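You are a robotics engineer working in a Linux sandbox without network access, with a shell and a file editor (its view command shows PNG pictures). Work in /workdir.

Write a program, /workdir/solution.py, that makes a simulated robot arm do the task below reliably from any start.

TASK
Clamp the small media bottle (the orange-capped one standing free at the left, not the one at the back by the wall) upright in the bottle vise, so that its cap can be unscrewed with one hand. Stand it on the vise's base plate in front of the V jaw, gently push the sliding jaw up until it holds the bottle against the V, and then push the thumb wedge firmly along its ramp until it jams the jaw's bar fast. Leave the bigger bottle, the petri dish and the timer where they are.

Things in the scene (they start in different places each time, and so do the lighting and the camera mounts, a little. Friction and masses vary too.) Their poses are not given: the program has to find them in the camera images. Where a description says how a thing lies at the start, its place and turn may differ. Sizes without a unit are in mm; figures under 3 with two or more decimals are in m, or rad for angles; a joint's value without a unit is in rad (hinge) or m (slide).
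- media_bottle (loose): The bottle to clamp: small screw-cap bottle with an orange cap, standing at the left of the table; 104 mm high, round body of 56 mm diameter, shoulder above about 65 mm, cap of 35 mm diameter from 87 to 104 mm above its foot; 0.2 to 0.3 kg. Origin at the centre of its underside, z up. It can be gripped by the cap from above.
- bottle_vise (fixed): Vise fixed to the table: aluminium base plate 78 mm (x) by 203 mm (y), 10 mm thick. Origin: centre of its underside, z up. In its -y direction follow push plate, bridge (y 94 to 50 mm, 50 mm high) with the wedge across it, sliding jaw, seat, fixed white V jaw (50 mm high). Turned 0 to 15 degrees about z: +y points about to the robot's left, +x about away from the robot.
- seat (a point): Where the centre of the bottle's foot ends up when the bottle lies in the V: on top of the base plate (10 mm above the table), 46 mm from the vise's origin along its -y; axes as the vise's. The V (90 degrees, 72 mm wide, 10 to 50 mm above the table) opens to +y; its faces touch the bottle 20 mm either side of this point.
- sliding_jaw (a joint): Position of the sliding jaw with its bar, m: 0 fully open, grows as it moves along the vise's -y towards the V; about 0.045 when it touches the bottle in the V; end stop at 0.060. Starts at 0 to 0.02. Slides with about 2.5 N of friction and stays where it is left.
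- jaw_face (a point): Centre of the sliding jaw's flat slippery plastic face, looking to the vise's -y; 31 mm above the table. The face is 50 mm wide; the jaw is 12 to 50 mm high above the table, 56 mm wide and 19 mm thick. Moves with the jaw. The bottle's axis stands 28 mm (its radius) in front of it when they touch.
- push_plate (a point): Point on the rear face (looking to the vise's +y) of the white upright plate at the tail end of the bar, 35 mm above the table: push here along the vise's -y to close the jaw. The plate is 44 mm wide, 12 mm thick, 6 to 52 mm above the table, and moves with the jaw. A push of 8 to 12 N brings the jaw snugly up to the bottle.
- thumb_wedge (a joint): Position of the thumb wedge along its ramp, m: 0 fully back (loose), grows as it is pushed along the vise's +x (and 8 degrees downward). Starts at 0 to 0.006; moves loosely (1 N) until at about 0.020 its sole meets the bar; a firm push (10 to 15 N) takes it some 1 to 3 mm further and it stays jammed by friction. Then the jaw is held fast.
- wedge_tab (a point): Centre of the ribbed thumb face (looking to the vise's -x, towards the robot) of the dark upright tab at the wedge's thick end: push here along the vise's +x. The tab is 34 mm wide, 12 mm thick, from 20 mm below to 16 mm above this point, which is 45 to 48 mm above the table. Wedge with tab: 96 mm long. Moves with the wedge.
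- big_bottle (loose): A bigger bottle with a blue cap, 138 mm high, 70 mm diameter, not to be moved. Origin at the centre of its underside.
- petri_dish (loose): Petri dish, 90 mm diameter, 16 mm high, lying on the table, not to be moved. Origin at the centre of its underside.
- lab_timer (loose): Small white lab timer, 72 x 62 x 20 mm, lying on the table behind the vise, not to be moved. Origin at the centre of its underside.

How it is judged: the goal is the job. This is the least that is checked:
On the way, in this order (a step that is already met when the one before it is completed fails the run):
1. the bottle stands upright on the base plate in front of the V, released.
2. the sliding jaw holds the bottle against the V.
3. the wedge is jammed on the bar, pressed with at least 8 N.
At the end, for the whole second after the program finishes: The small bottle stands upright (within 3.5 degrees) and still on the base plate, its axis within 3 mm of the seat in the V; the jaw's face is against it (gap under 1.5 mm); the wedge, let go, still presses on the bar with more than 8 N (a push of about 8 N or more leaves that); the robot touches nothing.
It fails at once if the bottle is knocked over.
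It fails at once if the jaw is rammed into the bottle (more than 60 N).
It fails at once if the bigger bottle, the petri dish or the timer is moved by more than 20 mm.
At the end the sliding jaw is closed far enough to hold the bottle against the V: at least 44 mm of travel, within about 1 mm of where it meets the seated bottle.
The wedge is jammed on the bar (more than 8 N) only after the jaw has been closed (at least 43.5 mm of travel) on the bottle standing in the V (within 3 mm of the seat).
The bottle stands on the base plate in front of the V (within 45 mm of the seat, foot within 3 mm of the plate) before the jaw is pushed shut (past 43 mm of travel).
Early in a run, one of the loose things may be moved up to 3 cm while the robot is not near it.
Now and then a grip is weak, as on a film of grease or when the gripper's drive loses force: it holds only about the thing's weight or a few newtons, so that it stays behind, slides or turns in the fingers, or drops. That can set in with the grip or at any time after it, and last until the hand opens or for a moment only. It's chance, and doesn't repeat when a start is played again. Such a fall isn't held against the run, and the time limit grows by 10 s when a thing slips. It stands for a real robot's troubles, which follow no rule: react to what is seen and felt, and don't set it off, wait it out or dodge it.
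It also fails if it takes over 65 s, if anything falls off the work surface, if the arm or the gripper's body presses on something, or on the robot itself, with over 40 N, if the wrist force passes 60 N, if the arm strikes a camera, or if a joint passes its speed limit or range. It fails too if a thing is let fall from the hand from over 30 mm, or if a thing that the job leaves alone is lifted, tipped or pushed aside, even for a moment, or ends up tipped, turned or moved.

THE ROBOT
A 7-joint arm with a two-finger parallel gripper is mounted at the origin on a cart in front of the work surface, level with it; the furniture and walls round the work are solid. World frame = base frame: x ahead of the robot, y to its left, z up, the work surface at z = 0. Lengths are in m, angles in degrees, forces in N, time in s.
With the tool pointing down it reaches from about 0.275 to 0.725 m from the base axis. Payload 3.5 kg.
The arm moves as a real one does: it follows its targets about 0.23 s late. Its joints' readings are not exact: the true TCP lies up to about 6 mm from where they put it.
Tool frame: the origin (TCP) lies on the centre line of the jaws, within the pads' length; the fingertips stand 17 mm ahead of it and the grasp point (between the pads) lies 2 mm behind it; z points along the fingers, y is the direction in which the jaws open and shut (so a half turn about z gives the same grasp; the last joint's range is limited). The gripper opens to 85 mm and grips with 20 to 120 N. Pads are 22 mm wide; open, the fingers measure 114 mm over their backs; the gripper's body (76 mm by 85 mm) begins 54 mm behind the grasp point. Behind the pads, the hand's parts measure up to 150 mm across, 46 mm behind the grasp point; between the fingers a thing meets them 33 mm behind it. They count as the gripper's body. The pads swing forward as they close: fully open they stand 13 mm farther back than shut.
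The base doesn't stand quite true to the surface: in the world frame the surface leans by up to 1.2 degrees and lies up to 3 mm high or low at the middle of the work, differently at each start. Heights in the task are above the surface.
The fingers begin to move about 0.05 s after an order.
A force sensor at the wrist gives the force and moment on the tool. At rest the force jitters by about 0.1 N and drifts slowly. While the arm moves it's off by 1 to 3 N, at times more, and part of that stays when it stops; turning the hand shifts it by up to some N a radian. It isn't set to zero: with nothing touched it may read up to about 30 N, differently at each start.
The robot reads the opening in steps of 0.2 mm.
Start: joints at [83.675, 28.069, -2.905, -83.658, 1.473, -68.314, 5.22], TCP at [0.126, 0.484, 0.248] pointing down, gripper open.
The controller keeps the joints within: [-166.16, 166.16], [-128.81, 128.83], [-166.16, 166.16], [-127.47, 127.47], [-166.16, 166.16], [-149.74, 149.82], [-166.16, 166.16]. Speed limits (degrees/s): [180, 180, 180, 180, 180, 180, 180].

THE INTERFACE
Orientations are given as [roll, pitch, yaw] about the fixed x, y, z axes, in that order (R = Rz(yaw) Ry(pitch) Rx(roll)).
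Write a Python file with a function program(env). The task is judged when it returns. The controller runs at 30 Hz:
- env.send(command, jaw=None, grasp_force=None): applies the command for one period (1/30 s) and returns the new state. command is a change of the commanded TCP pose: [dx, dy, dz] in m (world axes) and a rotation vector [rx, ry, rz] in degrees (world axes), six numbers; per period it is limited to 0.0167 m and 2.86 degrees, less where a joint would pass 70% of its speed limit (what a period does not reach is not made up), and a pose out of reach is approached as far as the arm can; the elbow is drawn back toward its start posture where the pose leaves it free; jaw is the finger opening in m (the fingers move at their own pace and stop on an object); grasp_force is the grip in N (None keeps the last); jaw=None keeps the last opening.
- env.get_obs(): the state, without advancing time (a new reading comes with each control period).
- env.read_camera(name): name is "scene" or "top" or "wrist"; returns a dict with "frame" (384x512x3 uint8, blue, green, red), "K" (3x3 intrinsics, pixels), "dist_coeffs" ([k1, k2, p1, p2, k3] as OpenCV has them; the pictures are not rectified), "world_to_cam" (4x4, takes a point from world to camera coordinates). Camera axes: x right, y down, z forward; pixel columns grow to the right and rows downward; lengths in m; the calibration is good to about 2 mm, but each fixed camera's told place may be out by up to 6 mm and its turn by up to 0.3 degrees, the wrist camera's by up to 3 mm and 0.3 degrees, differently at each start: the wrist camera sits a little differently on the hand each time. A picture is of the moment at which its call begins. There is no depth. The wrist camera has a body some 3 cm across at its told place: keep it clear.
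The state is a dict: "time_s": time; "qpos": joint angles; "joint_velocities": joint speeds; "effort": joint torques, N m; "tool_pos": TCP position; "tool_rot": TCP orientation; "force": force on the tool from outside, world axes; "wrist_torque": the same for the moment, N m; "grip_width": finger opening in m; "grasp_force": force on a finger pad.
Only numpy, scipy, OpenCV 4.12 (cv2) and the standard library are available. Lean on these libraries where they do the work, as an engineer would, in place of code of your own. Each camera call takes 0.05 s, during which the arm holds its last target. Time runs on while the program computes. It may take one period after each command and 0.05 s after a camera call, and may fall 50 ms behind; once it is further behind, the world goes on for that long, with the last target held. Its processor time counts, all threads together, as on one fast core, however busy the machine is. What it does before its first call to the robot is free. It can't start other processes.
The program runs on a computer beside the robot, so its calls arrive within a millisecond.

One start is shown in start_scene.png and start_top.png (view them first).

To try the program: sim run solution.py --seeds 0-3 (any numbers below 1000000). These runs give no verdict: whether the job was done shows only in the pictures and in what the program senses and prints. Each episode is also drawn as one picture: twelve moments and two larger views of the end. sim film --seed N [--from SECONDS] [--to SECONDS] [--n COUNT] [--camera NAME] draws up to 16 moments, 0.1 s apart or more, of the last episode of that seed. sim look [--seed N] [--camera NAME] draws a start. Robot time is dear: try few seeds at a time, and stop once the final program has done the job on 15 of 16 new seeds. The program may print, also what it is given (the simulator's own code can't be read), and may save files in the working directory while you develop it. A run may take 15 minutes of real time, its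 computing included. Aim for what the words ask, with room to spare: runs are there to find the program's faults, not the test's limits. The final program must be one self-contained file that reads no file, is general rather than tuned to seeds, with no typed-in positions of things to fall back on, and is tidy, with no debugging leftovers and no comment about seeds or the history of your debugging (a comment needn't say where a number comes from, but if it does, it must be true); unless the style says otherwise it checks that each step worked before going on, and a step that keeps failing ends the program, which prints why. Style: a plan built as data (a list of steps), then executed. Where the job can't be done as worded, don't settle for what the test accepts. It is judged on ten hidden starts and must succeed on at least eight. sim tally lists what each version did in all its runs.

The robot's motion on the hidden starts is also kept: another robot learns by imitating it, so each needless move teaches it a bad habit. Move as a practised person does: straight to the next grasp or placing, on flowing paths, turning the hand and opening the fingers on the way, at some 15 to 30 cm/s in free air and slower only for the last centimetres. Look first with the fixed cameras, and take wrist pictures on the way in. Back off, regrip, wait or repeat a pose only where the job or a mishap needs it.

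View /workdir/start_scene.png

View /workdir/start_top.png

```bash
cd /workdir; ls -la; sim --help; sim run --help; sim look --help; sim film --help; nproc; python3 -V
```

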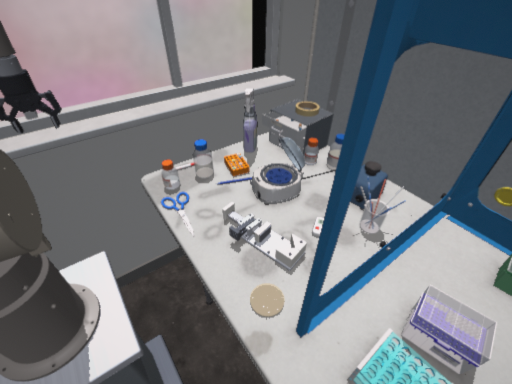

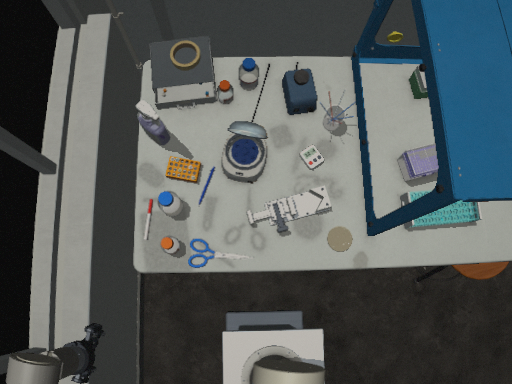

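```text
total 532
drwxr-xr-x  3 agent agent   4096 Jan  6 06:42 .
drwxr-xr-x 23 root  root    4096 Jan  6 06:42 ..
drwxr-xr-x  2 agent agent   4096 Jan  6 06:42 pics
-rw-r--r--  1 agent agent 238522 Jan  1  1970 start_scene.png
-rw-r--r--  1 agent agent 289624 Jan  1  1970 start_top.png
usage: sim [-h] {run,look,film,tally} ...

positional arguments:
  {run,look,film,tally}

options:
  -h, --help            show this help message and exit
usage: sim run [-h] [--seeds SEEDS] [--film] program

positional arguments:
  program

options:
  -h, --help     show this help message and exit
  --seeds SEEDS
  --film
usage: sim look [-h] [--seed SEED] [--camera CAMERA]

options:
  -h, --help       show this help message and exit
  --seed SEED
  --camera CAMERA
usage: sim film [-h] [--seed SEED] [--from START] [--to STOP] [--n N]
                [--camera CAMERA]

options:
  -h, --help       show this help message and exit
  --seed SEED
  --from START
  --to STOP
  --n N
  --camera CAMERA
4
Python 3.13.15
```

```bash
cd /workdir; mkdir -p d; cat > probe.py <<'E'
import numpy as np, cv2, pickle, time, os
def program(env):
    o=env.get_obs(); print(o)
    D={'obs':o}
    for n in ['scene','top','wrist']:
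        c=env.read_camera(n); D[n]=c
        print(n,{k:(np.round(v,4).tolist()) for k,v in c.items() if k!='frame'}, np.linalg.inv(c['world_to_cam'])[:3,3])
    i=0
    while os.path.exists(f'/workdir/d/s{i}.pkl'): i+=1
    pickle.dump(D,open(f'/workdir/d/s{i}.pkl','wb'))
E
sim run probe.py --seeds 0-1; ls d pics; sim look --seed 2; sim tally
```

```text
seed 0: ran (1.45 s)
  peaks (forces smoothed over 0.04 s; joint_speed as a share of its limit): {'wrist_N': 0.06, 'joint_speed': 0.0}
  printed:
    {'time_s': 0.0, 'qpos': array([ 83.67461669,  28.07183908,  -2.80084672, -84.02747683,
             1.53019997, -68.3108536 ,   5.21977571]), 'joint_velocities': array([-0.06231331, -0.09826578, -0.07375643, -0.02156039,  0.09476437,
            0.27498525,  0.04595702]), 'effort': array([-7.41486501e-02, -7.58032580e+01, -7.58508150e+00,  2.27492843e+01,
           -1.97445258e+00, -8.49942503e-02,  6.26221723e-03]), 'tool_pos': array([0.12490616, 0.48116285, 0.24605808]), 'tool_rot': array([-179.9340862 ,    0.38322022,   75.40908352]), 'force': array([  9.26835058,  18.11113052, -30.35511149]), 'wrist_torque': array([ 0.48301642, -0.57530977, -0.1984334 ]), 'grasp_force': 0.0, 'grip_width': 0.085324}
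    scene {'K': [[266.2104, 0.0, 257.4908], [0.0, 266.2104, 192.8429], [0.0, 0.0, 1.0]], 'dist_coeffs': [-0.0217, 0.0, 0.0, 0.0, 0.0], 'world_to_cam': [[0.819, -0.5728, -0.0325, -0.4425], [-0.3933, -0.5193, -0.7587, 0.3016], [0.4178, 0.6342, -0.6506, 0.6012], [0.0, 0.0, 0.0, 1.0]]} [ 0.22988751 -0.47814644  0.60559036]
    top {'K': [[420.9137, 0.0, 247.9274], [0.0, 420.9137, 186.3407], [0.0, 0.0, 1.0]], 'dist_coeffs': [-0.1573, 0.0, 0.0, 0.0, 0.0], 'world_to_cam': [[-0.0043, -0.9999, -0.01, 0.084], [-0.9777, 0.0063, -0.2098, 0.6052], [0.2098, 0.0089, -0.9777, 1.2555], [0.0, 0.0, 0.0, 1.0]]} [0.32858409 0.06902477 1.35533448]
    wrist {'K': [[264.7521, 0.0, 257.0146], [0.0, 264.7521, 192.6076], [0.0, 0.0, 1.0]], 'dist_coeffs': [-0.0443, 0.0, 0.0, 0.0, 0.0], 'world_to_cam': [[0.9678, -0.2517, -0.0014, -0.0025], [-0.2372, -0.9141, 0.3288, 0.427], [-0.0841, -0.3179, -0.9444, 0.5425], [0.0, 0.0, 0.0, 1.0]]} [0.14927809 0.5621548  0.37187132]
seed 1: ran (1.45 s)
  peaks (forces smoothed over 0.04 s; joint_speed as a share of its limit): {'wrist_N': 0.24, 'joint_speed': 0.0}
  printed:
    {'time_s': 0.0, 'qpos': array([ 83.68928535,  28.51889307,  -2.79495855, -84.02969538,
             1.53266639, -68.31153099,   5.21958003]), 'joint_velocities': array([-0.07493926,  0.27122104,  0.31545434, -0.05445142,  0.1472273 ,
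            0.14777675,  0.08090387]), 'effort': array([-1.47895478e+00, -6.44147643e+01, -7.95794308e+00,  2.27390516e+01,
           -2.02072788e+00, -1.35304313e-01,  6.02386389e-03]), 'tool_pos': array([0.12463255, 0.48041624, 0.24219839]), 'tool_rot': array([-179.99359274,    0.82912386,   75.42751724]), 'force': array([  2.77920055, -17.05385511,  -7.82175565]), 'wrist_torque': array([-0.19953422,  0.04042982, -0.18170854]), 'grasp_force': 0.0, 'grip_width': 0.085324}
    scene {'K': [[266.2104, 0.0, 257.4908], [0.0, 266.2104, 192.8429], [0.0, 0.0, 1.0]], 'dist_coeffs': [-0.0217, 0.0, 0.0, 0.0, 0.0], 'world_to_cam': [[0.8181, -0.5749, -0.0157, -0.4598], [-0.3893, -0.5335, -0.7509, 0.3221], [0.4233, 0.6204, -0.6603, 0.58], [0.0, 0.0, 0.0, 1.0]]} [ 0.25602666 -0.45231479  0.61760935]
    top {'K': [[420.9137, 0.0, 247.9274], [0.0, 420.9137, 186.3407], [0.0, 0.0, 1.0]], 'dist_coeffs': [-0.1573, 0.0, 0.0, 0.0, 0.0], 'world_to_cam': [[-0.0189, -0.9998, 0.0046, 0.0753], [-0.9853, 0.0179, -0.1701, 0.5738], [0.17, -0.0078, -0.9854, 1.2734], [0.0, 0.0, 0.0, 1.0]]} [0.35024774 0.07489892 1.35206885]
    wrist {'K': [[264.7521, 0.0, 257.0146], [0.0, 264.7521, 192.6076], [0.0, 0.0, 1.0]], 'dist_coeffs': [-0.0443, 0.0, 0.0, 0.0, 0.0], 'world_to_cam': [[0.9679, -0.2514, -0.0004, -0.0028], [-0.2367, -0.9117, 0.3359, 0.4246], [-0.0848, -0.325, -0.9419, 0.5416], [0.0, 0.0, 0.0, 1.0]]} [0.14916028 0.562408   0.36749363]
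2 run
d:
s0.pkl
s1.pkl

pics:
picture: /workdir/pics/look_1.png
version 1, probe.py: 2 runs, on seeds 0-1; peak wrist force 0 N, highest fall 0 mm, largest shift of a thing to be left alone 0 mm
The program as it stands hasn't run.
```

```bash
cd /workdir; cat > v.py <<'E'
import pickle,cv2,numpy as np
r=[]
for i in (0,1):
    D=pickle.load(open(f'd/s{i}.pkl','rb'))
    r.append(np.hstack([cv2.resize(D['scene']['frame'][120:330,130:380],None,fx=3.6,fy=3.6,interpolation=cv2.INTER_CUBIC),cv2.resize(D['top']['frame'][90:300,120:370],None,fx=3.6,fy=3.6,interpolation=cv2.INTER_CUBIC)]))
cv2.imwrite('a.png',np.vstack(r))
cv2.imwrite('b.png',D['wrist']['frame'])
E
python3 v.py
```

View /workdir/a.png

View /workdir/b.png

View /workdir/pics/look_1.png

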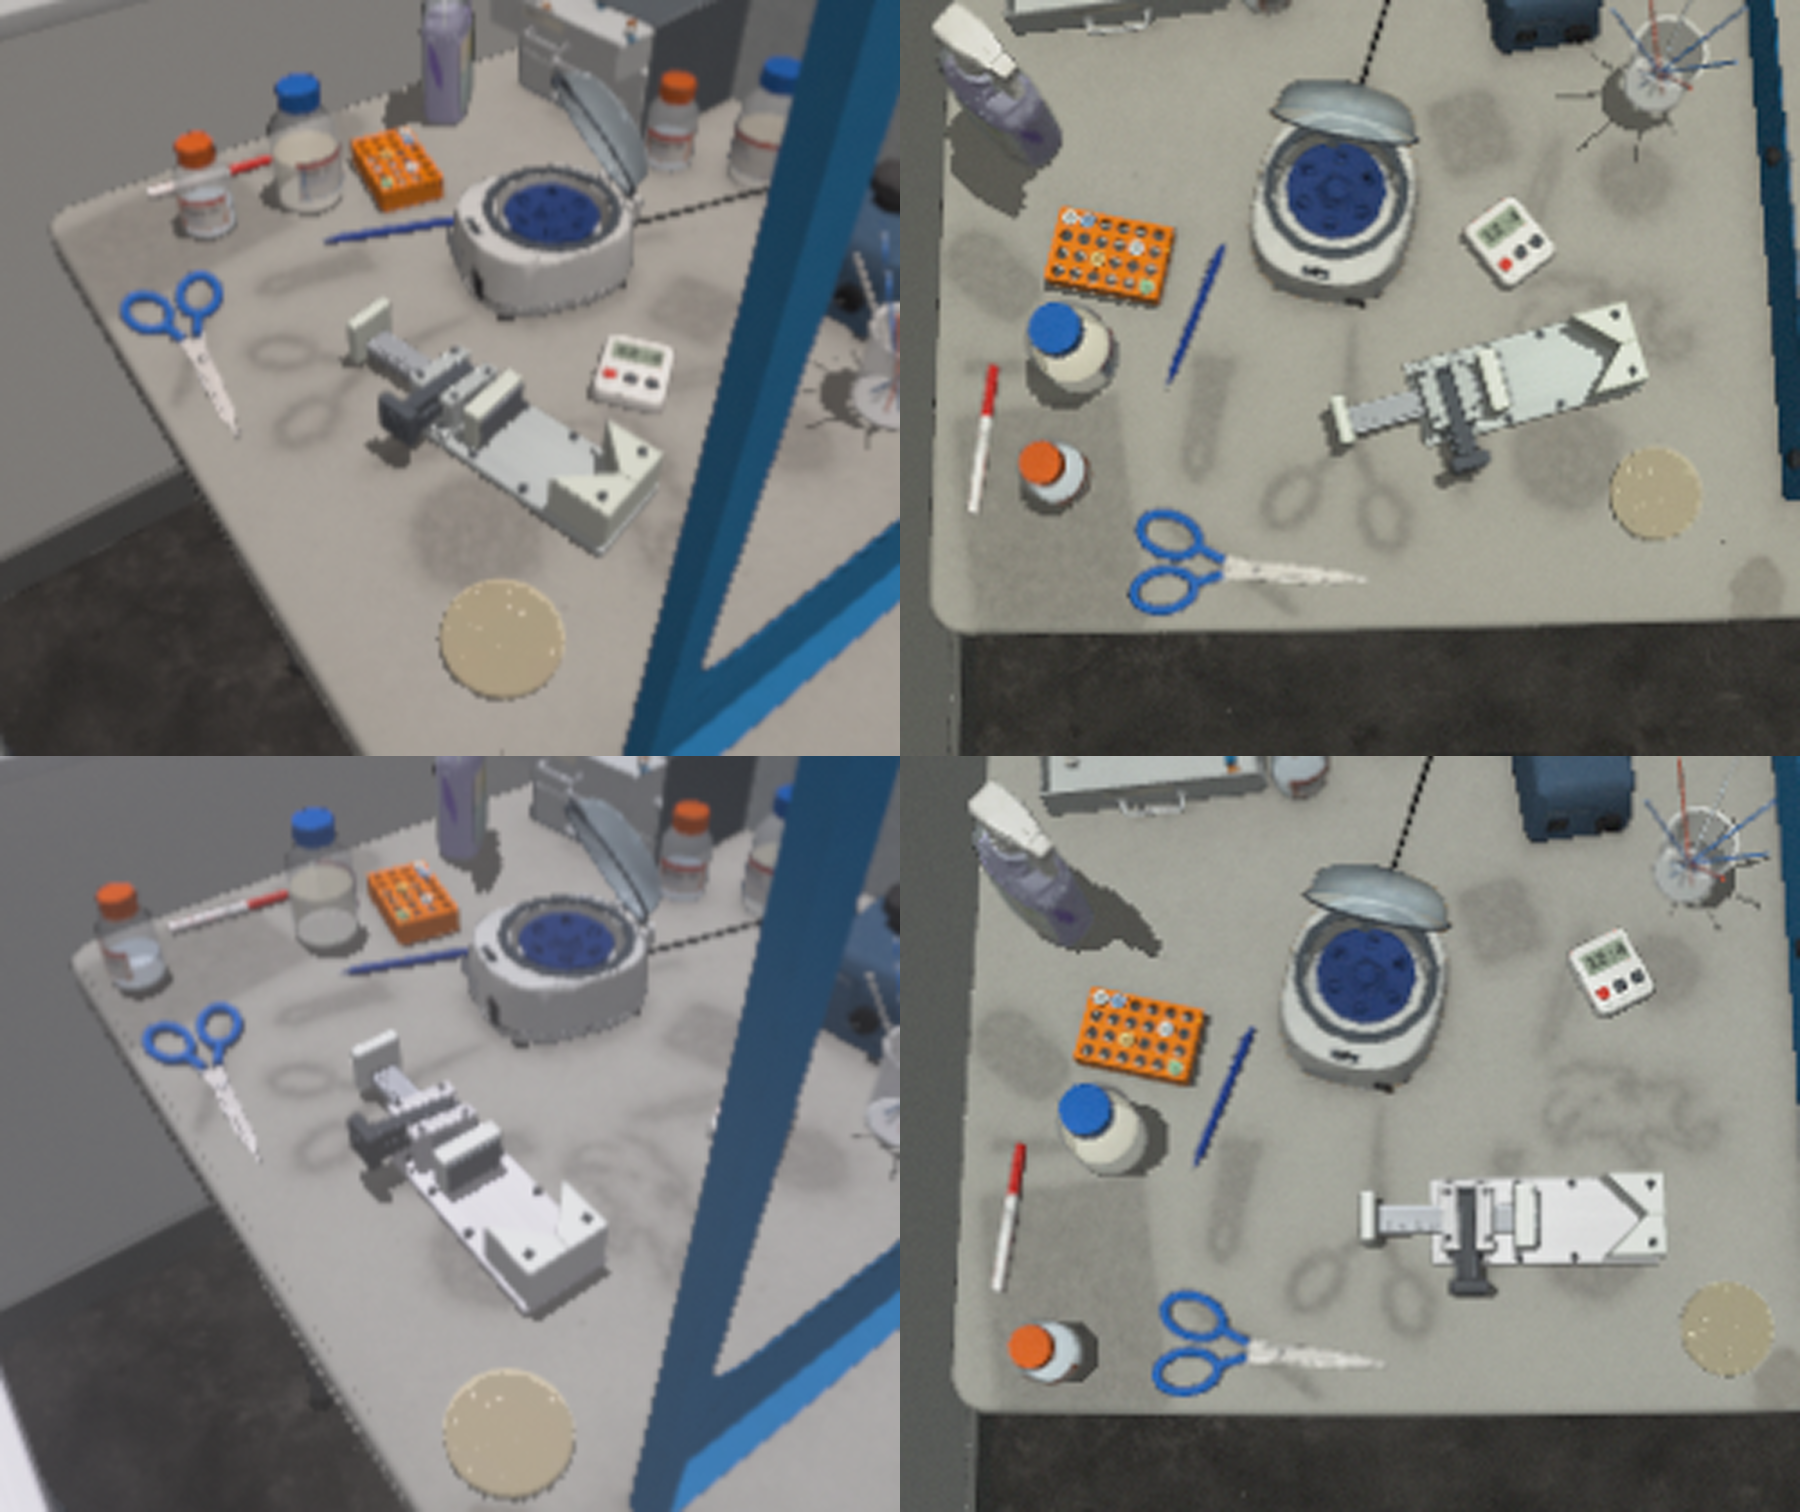

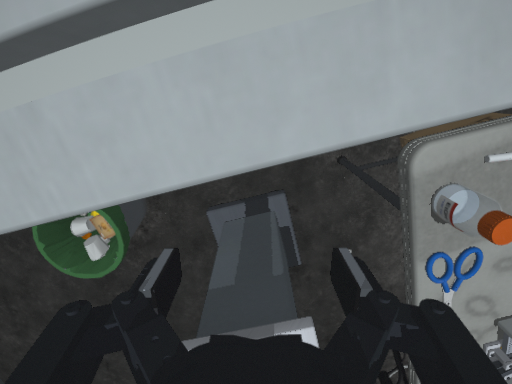

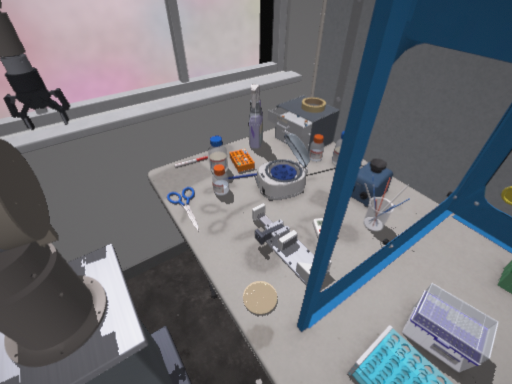

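```bash
cd /workdir; sed -i 's/; print(o)//; /print(n,/d' probe.py; sim run probe.py --seeds 2-11 | tail -1; cat > v.py <<'E'
import pickle,cv2,numpy as np
def ortho(c,z,x0=0.25,x1=0.75,y0=-0.36,y1=0.46,res=0.0014):
    X,Y=np.meshgrid(np.arange(x1,x0,-res),np.arange(y1,y0,-res),indexing='ij')
    P=np.stack([X,Y,np.full_like(X,z)],-1).reshape(-1,3)
    T=np.array(c['world_to_cam']);p=P@T[:3,:3].T+T[:3,3];n=p[:,:2]/p[:,2:];n=n*(1+c['dist_coeffs'][0]*(n**2).sum(1))[:,None]
    K=np.array(c['K']);uv=(n*K[0,0]+K[:2,2]).reshape(*X.shape,2).astype('f')
    return cv2.remap(c['frame'],uv,None,cv2.INTER_CUBIC)
if __name__=='__main__':
  r=[]
  for i in range(12):
    D=pickle.load(open(f'd/s{i}.pkl','rb')); r.append(ortho(D['top'],0.0))
  cv2.imwrite('a.png',np.vstack([np.hstack(r[i:i+3]) for i in range(0,12,3)]))
E
python3 v.py
```

View /workdir/a.png

```text
10 run
```

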